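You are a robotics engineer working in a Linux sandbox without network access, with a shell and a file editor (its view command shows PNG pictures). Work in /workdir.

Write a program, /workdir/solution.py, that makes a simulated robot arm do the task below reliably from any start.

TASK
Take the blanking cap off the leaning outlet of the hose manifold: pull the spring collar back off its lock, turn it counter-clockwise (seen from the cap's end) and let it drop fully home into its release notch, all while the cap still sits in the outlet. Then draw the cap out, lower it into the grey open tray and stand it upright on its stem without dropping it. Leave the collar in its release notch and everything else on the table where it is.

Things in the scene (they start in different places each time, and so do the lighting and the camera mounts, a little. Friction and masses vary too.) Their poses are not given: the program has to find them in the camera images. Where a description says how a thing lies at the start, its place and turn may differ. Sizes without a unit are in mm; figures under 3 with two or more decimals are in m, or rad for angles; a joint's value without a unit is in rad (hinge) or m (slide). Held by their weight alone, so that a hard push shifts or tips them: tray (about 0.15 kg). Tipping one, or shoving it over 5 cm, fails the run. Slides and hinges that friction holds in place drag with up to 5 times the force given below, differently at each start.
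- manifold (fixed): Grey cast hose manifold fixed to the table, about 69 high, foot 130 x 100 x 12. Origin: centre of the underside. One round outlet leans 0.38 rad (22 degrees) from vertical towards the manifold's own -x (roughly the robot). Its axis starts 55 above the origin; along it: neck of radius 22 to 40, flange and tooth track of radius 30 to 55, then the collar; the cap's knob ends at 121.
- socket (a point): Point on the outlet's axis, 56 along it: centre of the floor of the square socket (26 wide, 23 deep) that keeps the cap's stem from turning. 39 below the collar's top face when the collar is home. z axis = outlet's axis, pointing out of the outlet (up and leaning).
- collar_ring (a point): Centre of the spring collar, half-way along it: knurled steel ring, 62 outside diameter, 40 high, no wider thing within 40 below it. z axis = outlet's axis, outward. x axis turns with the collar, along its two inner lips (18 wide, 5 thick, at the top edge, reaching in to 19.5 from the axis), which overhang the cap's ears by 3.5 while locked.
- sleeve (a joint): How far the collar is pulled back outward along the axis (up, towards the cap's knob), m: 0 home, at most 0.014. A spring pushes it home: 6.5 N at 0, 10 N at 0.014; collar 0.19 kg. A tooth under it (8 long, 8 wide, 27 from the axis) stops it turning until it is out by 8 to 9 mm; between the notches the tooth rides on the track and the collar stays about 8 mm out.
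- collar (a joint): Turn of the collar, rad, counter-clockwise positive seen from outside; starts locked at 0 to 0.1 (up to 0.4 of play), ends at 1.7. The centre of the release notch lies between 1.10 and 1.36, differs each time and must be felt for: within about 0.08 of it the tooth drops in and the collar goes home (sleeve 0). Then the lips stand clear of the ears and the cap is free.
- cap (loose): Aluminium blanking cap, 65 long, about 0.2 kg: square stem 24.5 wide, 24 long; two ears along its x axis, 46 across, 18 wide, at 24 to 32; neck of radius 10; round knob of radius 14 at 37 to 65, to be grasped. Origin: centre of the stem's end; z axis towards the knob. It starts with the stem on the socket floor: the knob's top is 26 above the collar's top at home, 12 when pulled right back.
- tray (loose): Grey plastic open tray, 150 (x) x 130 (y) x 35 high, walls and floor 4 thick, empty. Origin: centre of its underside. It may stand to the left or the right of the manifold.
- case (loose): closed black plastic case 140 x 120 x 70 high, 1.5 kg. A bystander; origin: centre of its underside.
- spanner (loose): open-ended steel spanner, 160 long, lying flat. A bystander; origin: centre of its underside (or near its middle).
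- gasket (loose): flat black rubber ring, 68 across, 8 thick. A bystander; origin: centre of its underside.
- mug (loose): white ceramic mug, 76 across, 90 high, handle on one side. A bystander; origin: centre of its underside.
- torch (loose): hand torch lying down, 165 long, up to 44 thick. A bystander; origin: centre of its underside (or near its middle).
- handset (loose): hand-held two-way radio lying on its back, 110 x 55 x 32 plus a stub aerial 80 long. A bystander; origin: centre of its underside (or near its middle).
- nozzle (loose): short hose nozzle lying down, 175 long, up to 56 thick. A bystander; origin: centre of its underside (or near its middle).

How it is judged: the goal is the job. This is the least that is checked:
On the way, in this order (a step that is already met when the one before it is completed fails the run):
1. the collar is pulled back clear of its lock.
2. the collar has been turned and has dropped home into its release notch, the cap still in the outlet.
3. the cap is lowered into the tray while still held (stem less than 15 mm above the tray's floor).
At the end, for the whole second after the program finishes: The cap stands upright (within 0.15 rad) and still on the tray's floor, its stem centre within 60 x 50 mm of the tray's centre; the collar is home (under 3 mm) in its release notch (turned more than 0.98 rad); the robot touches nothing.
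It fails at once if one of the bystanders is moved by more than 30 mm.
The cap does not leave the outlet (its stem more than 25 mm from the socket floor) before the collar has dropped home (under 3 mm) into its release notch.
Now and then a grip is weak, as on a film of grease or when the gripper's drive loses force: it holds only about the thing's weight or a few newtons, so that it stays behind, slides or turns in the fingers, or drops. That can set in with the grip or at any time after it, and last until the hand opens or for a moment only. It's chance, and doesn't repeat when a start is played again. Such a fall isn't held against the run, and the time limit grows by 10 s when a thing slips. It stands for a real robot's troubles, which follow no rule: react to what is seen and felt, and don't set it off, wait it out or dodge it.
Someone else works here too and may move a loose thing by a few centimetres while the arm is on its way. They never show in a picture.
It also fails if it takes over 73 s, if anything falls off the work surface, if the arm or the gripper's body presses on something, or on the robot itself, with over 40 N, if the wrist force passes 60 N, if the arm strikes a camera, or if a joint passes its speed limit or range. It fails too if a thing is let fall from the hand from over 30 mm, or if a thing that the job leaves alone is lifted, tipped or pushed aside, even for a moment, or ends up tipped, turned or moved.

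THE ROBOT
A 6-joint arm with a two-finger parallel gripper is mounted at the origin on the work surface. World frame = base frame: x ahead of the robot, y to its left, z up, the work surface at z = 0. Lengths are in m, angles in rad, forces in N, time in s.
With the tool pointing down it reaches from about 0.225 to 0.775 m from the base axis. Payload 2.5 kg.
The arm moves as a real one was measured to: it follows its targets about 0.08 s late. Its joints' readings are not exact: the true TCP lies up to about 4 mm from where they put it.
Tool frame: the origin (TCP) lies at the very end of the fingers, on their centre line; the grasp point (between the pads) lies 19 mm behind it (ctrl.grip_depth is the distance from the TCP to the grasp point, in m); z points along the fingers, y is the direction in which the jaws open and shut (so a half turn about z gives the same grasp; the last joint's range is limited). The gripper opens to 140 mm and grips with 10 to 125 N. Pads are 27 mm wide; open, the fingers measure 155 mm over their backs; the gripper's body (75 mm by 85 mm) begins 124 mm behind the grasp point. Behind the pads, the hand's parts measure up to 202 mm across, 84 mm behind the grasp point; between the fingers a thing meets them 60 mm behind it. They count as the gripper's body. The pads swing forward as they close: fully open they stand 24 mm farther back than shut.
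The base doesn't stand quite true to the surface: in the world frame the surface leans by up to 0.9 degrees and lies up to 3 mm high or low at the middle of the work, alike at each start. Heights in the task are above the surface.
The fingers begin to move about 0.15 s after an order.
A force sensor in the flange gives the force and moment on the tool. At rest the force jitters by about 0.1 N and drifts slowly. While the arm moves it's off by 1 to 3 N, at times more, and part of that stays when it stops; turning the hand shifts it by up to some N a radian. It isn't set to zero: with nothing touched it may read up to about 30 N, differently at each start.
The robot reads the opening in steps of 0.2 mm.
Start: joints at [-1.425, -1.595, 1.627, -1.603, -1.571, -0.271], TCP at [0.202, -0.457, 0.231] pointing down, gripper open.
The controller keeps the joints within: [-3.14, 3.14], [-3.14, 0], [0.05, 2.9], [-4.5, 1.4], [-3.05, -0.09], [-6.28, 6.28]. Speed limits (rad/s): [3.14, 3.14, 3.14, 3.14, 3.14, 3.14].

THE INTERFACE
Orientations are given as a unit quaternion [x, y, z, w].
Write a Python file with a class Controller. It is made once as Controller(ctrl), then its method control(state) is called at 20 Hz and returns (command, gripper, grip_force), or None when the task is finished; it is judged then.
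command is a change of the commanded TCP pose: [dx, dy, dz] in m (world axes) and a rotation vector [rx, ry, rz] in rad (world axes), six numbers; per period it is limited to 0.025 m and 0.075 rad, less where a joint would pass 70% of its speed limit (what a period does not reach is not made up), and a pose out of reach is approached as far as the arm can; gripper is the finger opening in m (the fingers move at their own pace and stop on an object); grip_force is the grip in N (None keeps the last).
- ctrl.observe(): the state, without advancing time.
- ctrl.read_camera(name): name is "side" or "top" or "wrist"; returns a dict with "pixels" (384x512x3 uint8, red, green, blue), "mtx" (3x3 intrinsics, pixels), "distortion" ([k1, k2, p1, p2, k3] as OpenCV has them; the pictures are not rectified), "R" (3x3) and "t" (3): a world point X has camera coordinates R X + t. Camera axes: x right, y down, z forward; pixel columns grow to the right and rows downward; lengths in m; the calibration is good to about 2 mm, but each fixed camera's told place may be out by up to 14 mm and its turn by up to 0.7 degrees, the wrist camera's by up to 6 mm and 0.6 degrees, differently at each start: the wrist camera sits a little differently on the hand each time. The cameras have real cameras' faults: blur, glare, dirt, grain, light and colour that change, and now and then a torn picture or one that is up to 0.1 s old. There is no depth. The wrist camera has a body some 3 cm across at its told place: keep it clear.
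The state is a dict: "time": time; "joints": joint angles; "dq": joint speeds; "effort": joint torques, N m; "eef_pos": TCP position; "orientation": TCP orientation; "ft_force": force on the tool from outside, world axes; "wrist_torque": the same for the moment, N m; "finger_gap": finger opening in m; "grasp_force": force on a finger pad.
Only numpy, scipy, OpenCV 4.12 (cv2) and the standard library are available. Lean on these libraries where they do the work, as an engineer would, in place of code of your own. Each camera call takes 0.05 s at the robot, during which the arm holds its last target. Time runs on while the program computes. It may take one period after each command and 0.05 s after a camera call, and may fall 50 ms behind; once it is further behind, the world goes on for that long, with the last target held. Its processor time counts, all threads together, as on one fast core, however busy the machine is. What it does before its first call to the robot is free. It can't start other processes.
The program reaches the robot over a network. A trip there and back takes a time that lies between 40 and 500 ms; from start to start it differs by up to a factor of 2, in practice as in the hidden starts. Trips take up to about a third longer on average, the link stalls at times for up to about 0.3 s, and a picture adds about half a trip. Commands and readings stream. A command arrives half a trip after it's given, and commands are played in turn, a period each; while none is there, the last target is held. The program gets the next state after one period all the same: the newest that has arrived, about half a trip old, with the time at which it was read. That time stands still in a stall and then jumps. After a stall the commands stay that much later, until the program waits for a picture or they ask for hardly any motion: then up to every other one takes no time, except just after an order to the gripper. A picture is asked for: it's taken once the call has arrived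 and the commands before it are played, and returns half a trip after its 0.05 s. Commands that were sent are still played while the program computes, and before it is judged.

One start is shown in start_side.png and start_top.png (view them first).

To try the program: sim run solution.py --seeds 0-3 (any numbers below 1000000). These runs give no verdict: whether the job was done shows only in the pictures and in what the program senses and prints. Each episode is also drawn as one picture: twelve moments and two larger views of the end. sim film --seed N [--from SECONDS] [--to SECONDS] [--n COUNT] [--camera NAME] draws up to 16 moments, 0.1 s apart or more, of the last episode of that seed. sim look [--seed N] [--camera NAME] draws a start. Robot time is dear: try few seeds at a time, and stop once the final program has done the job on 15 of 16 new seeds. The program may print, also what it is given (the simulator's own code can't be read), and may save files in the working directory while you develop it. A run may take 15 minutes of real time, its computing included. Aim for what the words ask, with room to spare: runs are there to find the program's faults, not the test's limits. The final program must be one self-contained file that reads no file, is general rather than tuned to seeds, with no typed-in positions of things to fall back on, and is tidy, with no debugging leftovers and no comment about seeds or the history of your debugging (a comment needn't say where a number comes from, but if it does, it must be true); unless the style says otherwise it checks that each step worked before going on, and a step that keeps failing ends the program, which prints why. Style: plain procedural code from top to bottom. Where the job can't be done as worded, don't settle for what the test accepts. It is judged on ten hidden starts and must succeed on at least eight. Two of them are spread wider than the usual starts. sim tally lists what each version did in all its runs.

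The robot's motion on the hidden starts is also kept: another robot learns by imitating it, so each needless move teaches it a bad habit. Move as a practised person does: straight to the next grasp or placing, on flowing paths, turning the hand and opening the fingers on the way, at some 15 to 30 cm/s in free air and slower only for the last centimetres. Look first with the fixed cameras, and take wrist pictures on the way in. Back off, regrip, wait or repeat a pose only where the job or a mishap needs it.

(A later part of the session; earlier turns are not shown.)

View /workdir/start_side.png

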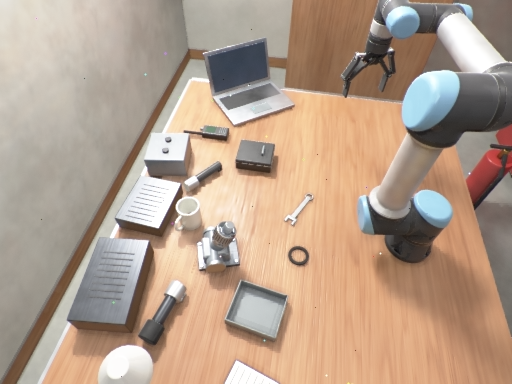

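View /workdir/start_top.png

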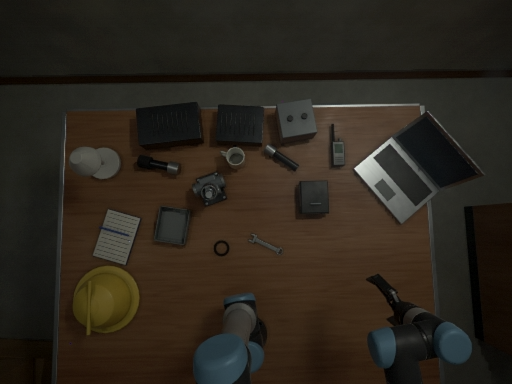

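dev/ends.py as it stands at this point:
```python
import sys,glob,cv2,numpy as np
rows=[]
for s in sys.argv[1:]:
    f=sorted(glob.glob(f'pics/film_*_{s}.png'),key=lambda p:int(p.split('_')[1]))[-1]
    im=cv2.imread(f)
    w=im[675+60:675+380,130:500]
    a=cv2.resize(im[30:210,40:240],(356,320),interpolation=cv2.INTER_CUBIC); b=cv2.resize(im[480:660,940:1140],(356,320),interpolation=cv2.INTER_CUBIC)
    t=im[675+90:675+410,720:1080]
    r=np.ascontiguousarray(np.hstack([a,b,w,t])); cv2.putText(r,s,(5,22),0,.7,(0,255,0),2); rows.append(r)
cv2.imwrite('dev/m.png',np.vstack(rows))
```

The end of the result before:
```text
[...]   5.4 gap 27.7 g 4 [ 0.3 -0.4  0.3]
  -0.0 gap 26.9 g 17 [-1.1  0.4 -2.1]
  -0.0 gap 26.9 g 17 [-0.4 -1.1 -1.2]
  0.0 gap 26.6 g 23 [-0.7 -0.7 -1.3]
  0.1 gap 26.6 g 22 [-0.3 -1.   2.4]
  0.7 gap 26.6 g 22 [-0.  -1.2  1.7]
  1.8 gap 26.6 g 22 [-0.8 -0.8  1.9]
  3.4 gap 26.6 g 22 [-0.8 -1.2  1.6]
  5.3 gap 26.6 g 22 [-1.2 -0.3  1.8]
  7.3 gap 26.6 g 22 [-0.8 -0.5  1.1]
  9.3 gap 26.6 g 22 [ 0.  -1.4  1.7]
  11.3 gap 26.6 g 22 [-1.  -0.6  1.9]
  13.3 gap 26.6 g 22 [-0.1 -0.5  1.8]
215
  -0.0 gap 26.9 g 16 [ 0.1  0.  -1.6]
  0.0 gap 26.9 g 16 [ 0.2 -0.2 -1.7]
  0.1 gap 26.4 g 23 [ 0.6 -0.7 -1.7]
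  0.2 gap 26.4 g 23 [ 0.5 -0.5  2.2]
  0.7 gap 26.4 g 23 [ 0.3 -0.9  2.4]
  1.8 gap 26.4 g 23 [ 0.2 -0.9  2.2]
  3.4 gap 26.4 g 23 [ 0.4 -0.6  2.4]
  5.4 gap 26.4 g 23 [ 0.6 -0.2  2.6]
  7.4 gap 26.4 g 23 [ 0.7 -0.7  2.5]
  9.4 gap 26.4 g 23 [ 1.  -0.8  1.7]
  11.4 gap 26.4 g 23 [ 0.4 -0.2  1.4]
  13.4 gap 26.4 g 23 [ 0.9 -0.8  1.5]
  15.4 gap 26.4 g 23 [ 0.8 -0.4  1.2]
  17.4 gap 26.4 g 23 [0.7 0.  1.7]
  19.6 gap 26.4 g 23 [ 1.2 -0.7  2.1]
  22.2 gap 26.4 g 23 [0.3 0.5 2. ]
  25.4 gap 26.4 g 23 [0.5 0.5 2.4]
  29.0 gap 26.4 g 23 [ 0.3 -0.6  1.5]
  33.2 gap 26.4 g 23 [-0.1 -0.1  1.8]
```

```bash
cd /workdir && md5sum solution.py && sim run solution.py --seeds 300-303 | tee dev/acc5.txt | grep -v drawn; python3 dev/ends.py 300 301 302 303
```

View /workdir/dev/m.png

```text
16d34c13eab18325b18d29286f6eb651  solution.py
seed 300: ran (16.72 s, 0.53 s of it while the program computed)
  peaks (forces smoothed over 0.04 s; joint_speed as a share of its limit): {'wrist_N': 13.79, 'joint_speed': 0.28}; upsets: ['tray was moved 15 mm at 11.9 s']
  printed:
    The collar is home in its release notch.
    The cap stands in the tray.
seed 301: ran (18.02 s, 0.64 s of it while the program computed)
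  peaks (forces smoothed over 0.04 s; joint_speed as a share of its limit): {'wrist_N': 14.54, 'joint_speed': 0.35}; upsets: ['tray was moved 23 mm at 12.2 s']
  printed:
    The collar is home in its release notch.
    The cap stands in the tray.
seed 302: ran (17.32 s, 0.59 s of it while the program computed)
  peaks (forces smoothed over 0.04 s; joint_speed as a share of its limit): {'wrist_N': 15.63, 'joint_speed': 0.28}; upsets: ['tray was moved 35 mm at 12.2 s']
  printed:
    The collar is home in its release notch.
    The cap stands in the tray.
seed 303: ran (19.16 s, 0.68 s of it while the program computed)
  peaks (forces smoothed over 0.04 s; joint_speed as a share of its limit): {'wrist_N': 17.28, 'joint_speed': 0.31}
  printed:
    The collar is home in its release notch.
    Gripping again: the cap slipped in the outlet.
    The cap stands in the tray.
4 run
```

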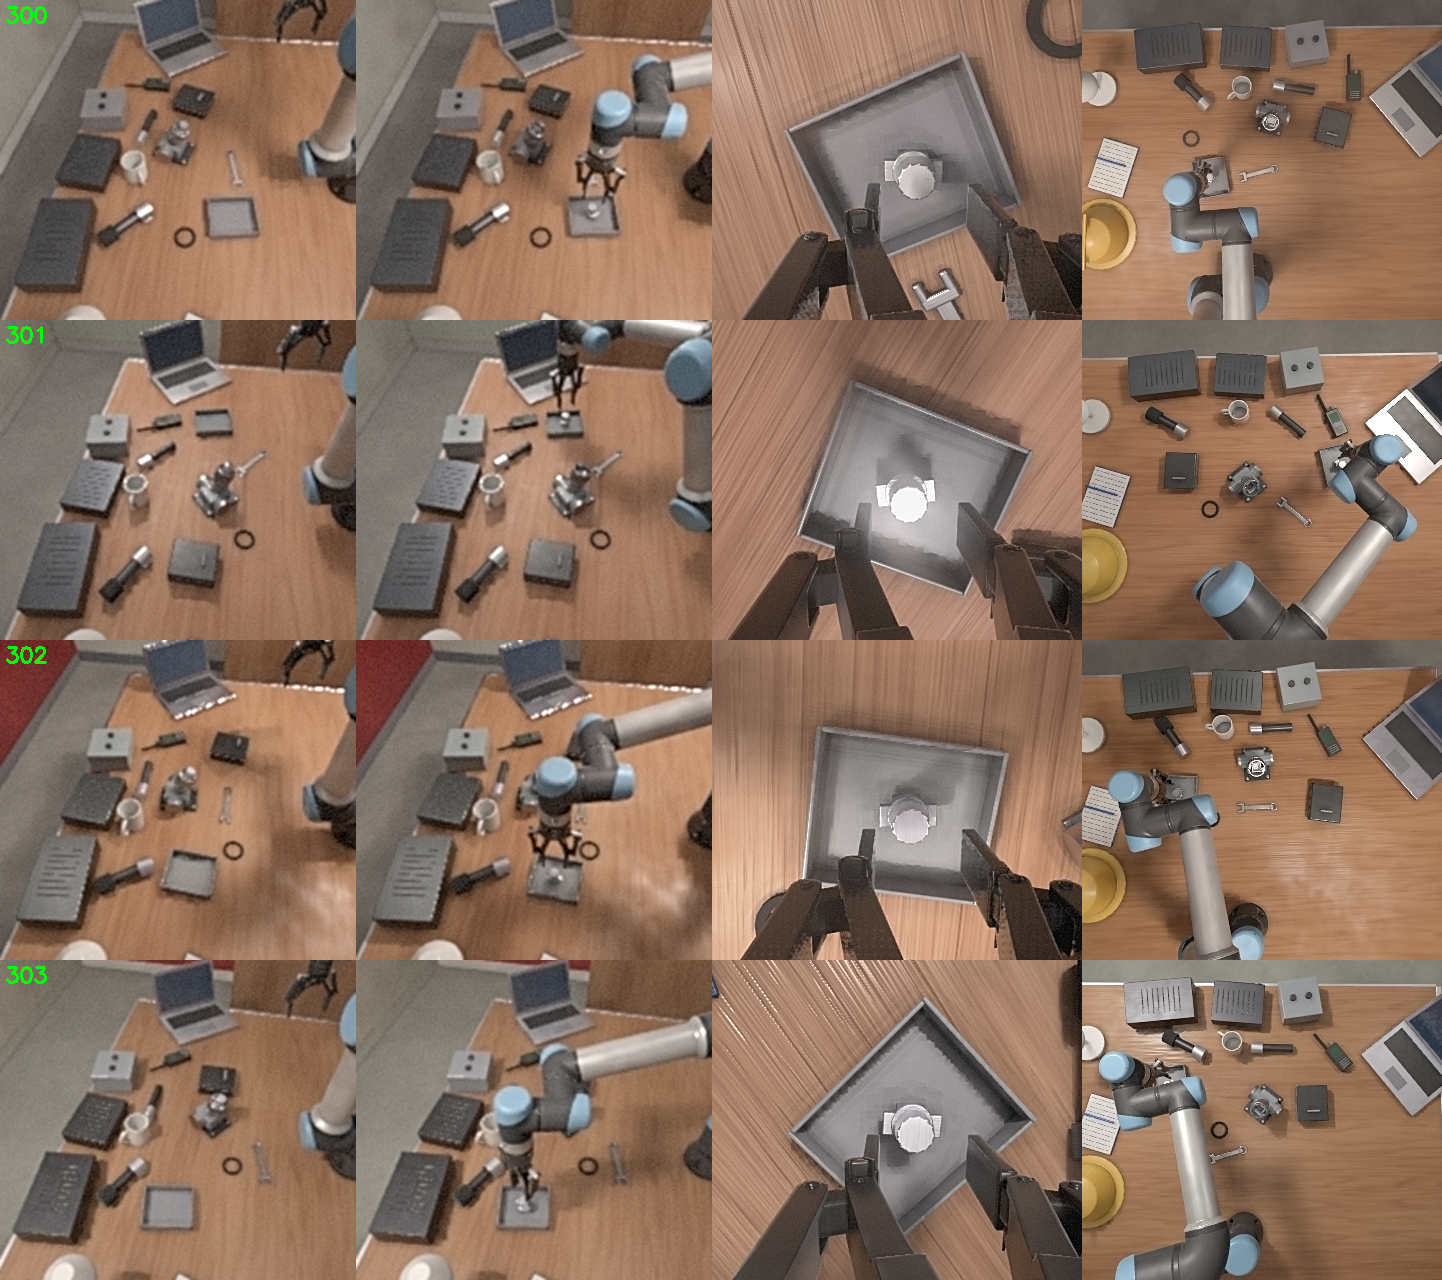

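```bash
cd /workdir && sim run solution.py --seeds 304-307 | tee dev/acc6.txt | grep -v drawn; python3 dev/ends.py 304 305 306 307
```

View /workdir/dev/m.png

```text
seed 304: ran (16.97 s, 0.49 s of it while the program computed)
  peaks (forces smoothed over 0.04 s; joint_speed as a share of its limit): {'wrist_N': 10.97, 'joint_speed': 0.28}
  printed:
    The collar is home in its release notch.
    The cap stands in the tray.
seed 305: ran (17.52 s, 0.88 s of it while the program computed)
  peaks (forces smoothed over 0.04 s; joint_speed as a share of its limit): {'wrist_N': 20.0, 'joint_speed': 0.44}; upsets: ['tray was moved 32 mm at 4.3 s']
  printed:
    The collar is home in its release notch.
    The cap stands in the tray.
seed 306: ran (18.1 s, 0.7 s of it while the program computed)
  peaks (forces smoothed over 0.04 s; joint_speed as a share of its limit): {'wrist_N': 13.37, 'joint_speed': 0.32}; upsets: ['tray was moved 31 mm at 4.9 s']
  printed:
    The collar is home in its release notch.
    The cap stands in the tray.
seed 307: ran (17.84 s, 0.85 s of it while the program computed)
  peaks (forces smoothed over 0.04 s; joint_speed as a share of its limit): {'wrist_N': 15.4, 'joint_speed': 0.3}
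  printed:
    The collar is home in its release notch.
    The cap stands in the tray.
4 run
```

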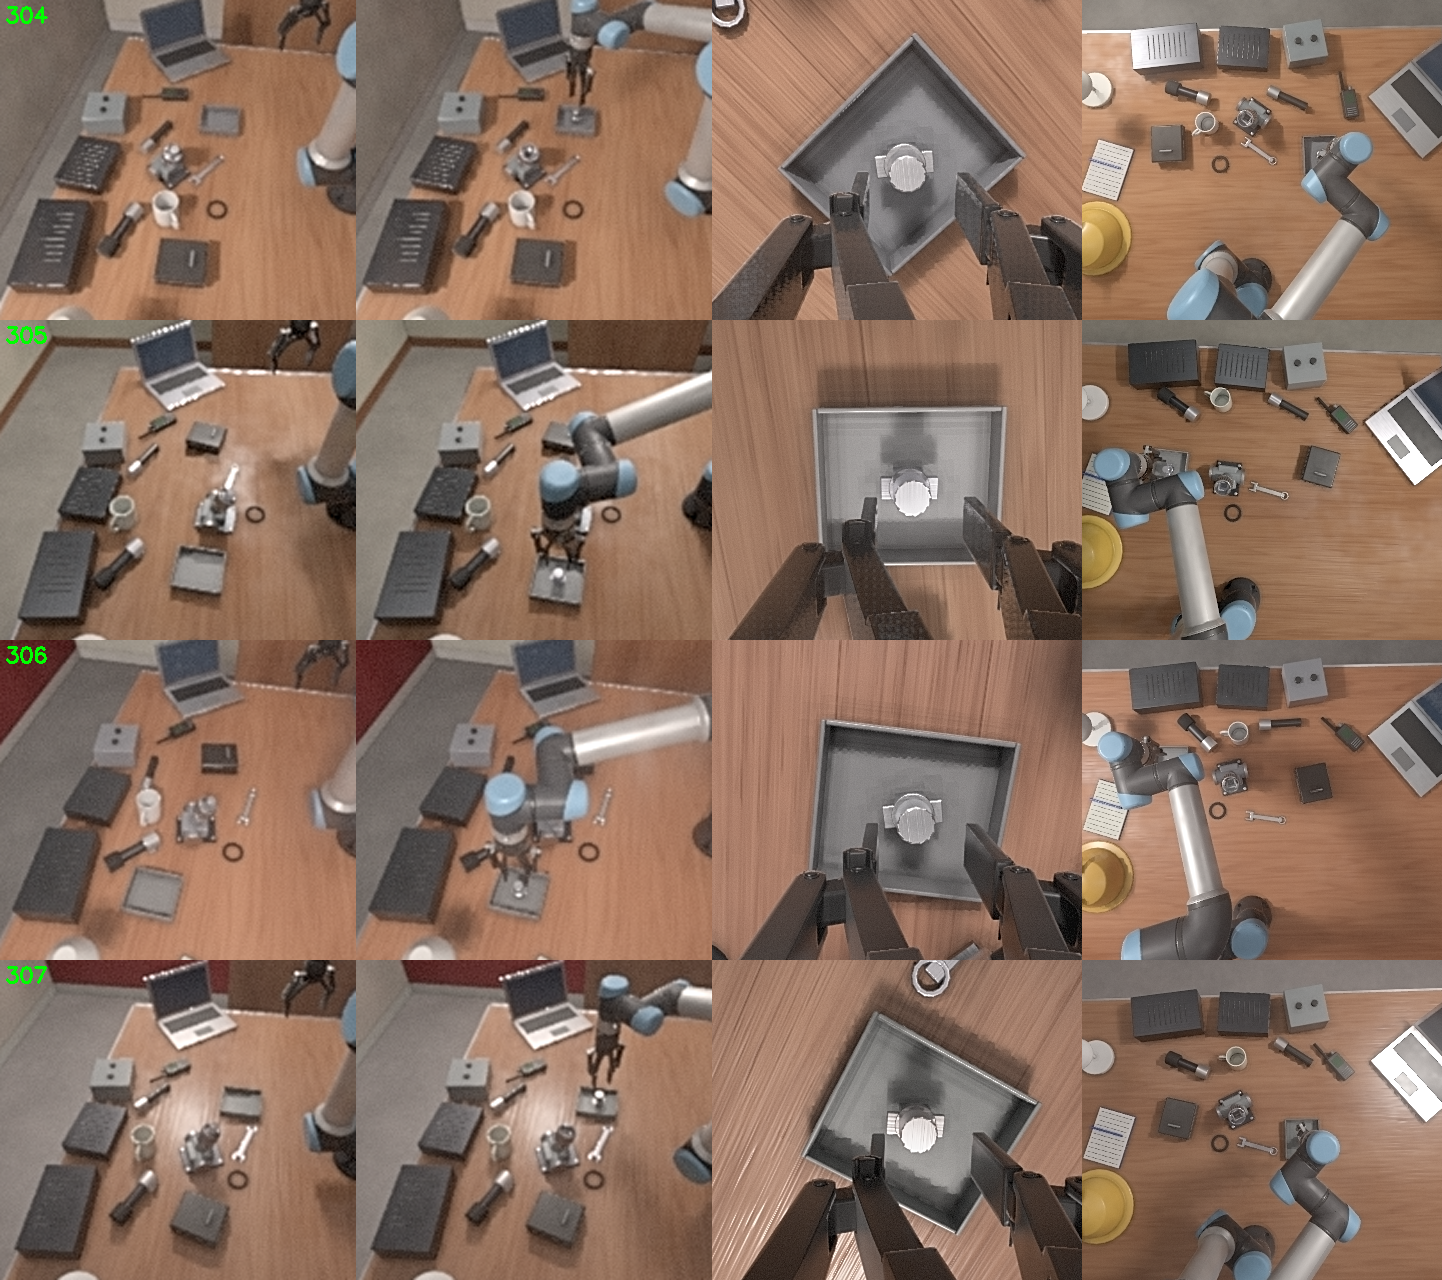

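```bash
cd /workdir && sim run solution.py --seeds 308-311 | tee dev/acc7.txt | grep -v drawn; python3 dev/ends.py 308 309 310 311
```

View /workdir/dev/m.png

```text
seed 308: ran (16.21 s, 0.43 s of it while the program computed)
  peaks (forces smoothed over 0.04 s; joint_speed as a share of its limit): {'wrist_N': 13.2, 'joint_speed': 0.29}; upsets: ['tray was moved 21 mm at 3.9 s']
  printed:
    The collar is home in its release notch.
    The cap stands in the tray.
seed 309: ran (16.87 s, 0.58 s of it while the program computed)
  peaks (forces smoothed over 0.04 s; joint_speed as a share of its limit): {'wrist_N': 16.5, 'joint_speed': 0.34}
  printed:
    The collar is home in its release notch.
    The cap stands in the tray.
seed 310: ran (16.93 s, 0.34 s of it while the program computed)
  peaks (forces smoothed over 0.04 s; joint_speed as a share of its limit): {'wrist_N': 13.29, 'joint_speed': 0.28}
  printed:
    The collar is home in its release notch.
    The cap stands in the tray.
seed 311: ran (16.75 s, 0.32 s of it while the program computed)
  peaks (forces smoothed over 0.04 s; joint_speed as a share of its limit): {'wrist_N': 11.82, 'joint_speed': 0.28}
  printed:
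    The collar is home in its release notch.
    The cap stands in the tray.
4 run
```

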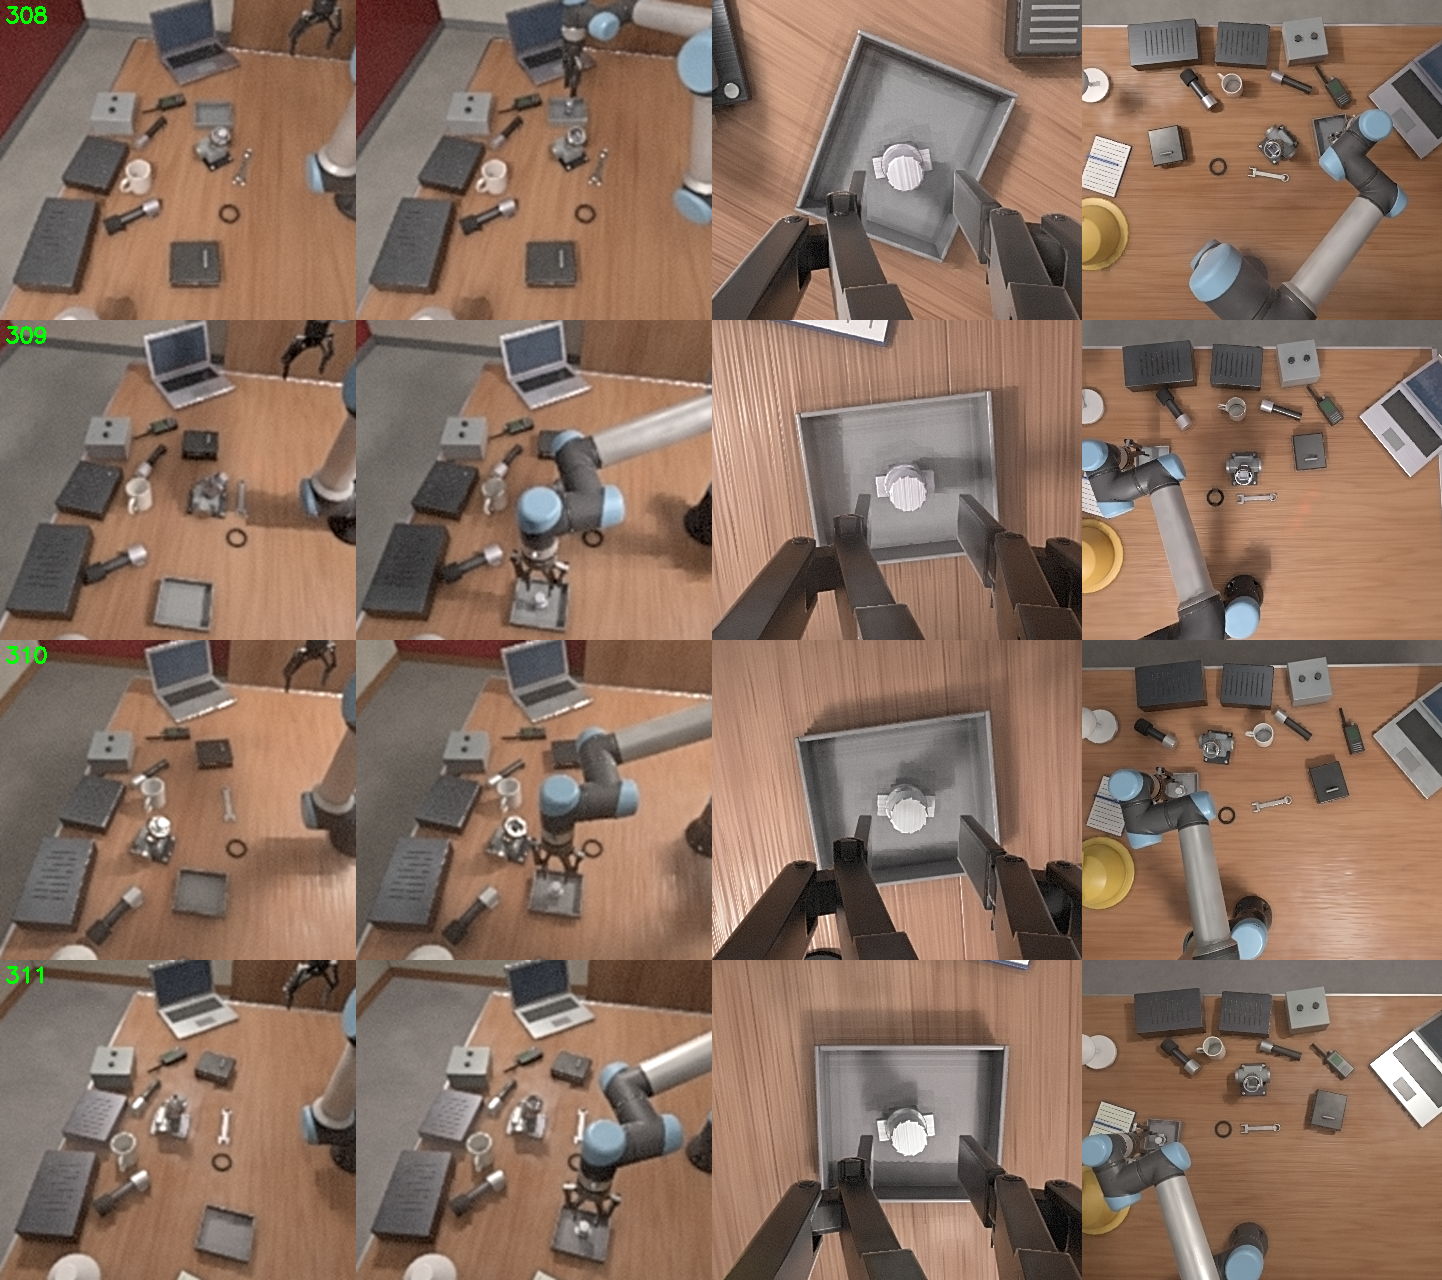

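```bash
cd /workdir && sim run solution.py --seeds 312-315 | tee dev/acc8.txt | grep -v drawn; python3 dev/ends.py 312 313 314 315; md5sum solution.py; sim tally | tail -60
```

View /workdir/dev/m.png

```text
seed 312: ran (17.31 s, 0.41 s of it while the program computed)
  peaks (forces smoothed over 0.04 s; joint_speed as a share of its limit): {'wrist_N': 16.92, 'joint_speed': 0.36}; upsets: ['tray was moved 31 mm at 12.4 s']
  printed:
    The collar is home in its release notch.
    The cap stands in the tray.
seed 313: ran (17.48 s, 0.5 s of it while the program computed)
  peaks (forces smoothed over 0.04 s; joint_speed as a share of its limit): {'wrist_N': 15.96, 'joint_speed': 0.34}; upsets: ['tray was moved 16 mm at 11.9 s']
  printed:
    The collar is home in its release notch.
    The cap stands in the tray.
seed 314: ran (17.02 s, 0.77 s of it while the program computed)
  peaks (forces smoothed over 0.04 s; joint_speed as a share of its limit): {'wrist_N': 14.55, 'joint_speed': 0.28}; upsets: ['tray was moved 18 mm at 11.7 s']
  printed:
    The collar is home in its release notch.
    The cap stands in the tray.
seed 315: ran (17.22 s, 0.59 s of it while the program computed)
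  peaks (forces smoothed over 0.04 s; joint_speed as a share of its limit): {'wrist_N': 10.96, 'joint_speed': 0.28}
  printed:
    The collar is home in its release notch.
    The cap stands in the tray.
4 run
16d34c13eab18325b18d29286f6eb651  solution.py
versions 1-10: 81 runs
version 11, dev/logged.py: 1 runs, on seeds 23; peak wrist force 24 N, highest fall 0 mm, largest shift of a thing to be left alone 0 mm
version 12, dev/logged.py: 1 runs, on seeds 21; peak wrist force 61 N, highest fall 71 mm, largest shift of a thing to be left alone 0 mm
version 13, dev/logged.py: 1 runs, on seeds 22; peak wrist force 45 N, highest fall 0 mm, largest shift of a thing to be left alone 0 mm
version 14, dev/logged.py: 1 runs, on seeds 24; peak wrist force 16 N, highest fall 0 mm, largest shift of a thing to be left alone 0 mm
version 15, dev/logged.py: 1 runs, on seeds 25; peak wrist force 30 N, highest fall 0 mm, largest shift of a thing to be left alone 0 mm
version 16, dev/logged.py: 1 runs, on seeds 22; peak wrist force 17 N, highest fall 73 mm, largest shift of a thing to be left alone 0 mm
version 17, dev/logged.py: 1 runs, on seeds 26; peak wrist force 12 N, highest fall 69 mm, largest shift of a thing to be left alone 0 mm
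version 18, dev/logged.py: 1 runs, on seeds 27; peak wrist force 48 N, highest fall 0 mm, largest shift of a thing to be left alone 3 mm
version 19, solution.py: 16 runs, on seeds 200-215; peak wrist force 19 N, highest fall 0 mm, largest shift of a thing to be left alone 0 mm
version 20, dev/logged.py: 1 runs, on seeds 214; peak wrist force 18 N, highest fall 0 mm, largest shift of a thing to be left alone 0 mm
version 21, dev/logged.py: 3 runs, on seeds 211,214-215; peak wrist force 20 N, highest fall 0 mm, largest shift of a thing to be left alone 0 mm
version 22, solution.py as it stands: 16 runs, on seeds 300-315; peak wrist force 20 N, highest fall 0 mm, largest shift of a thing to be left alone 0 mm
```

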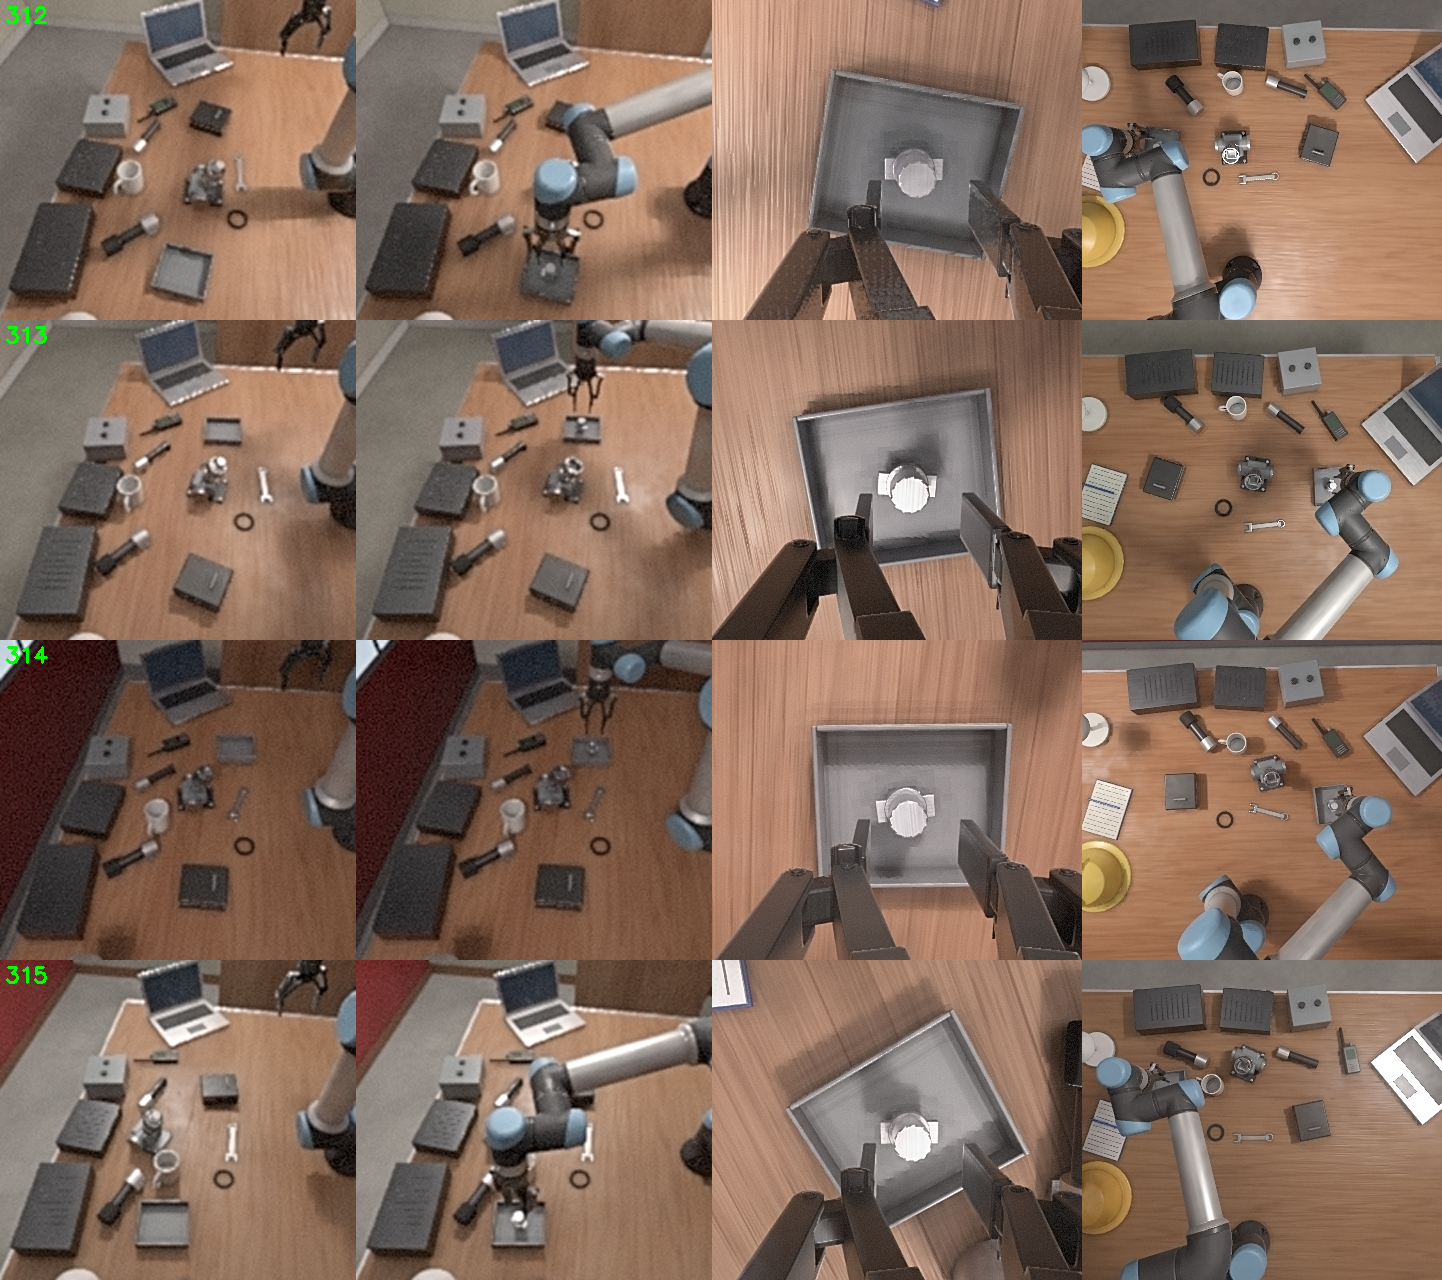

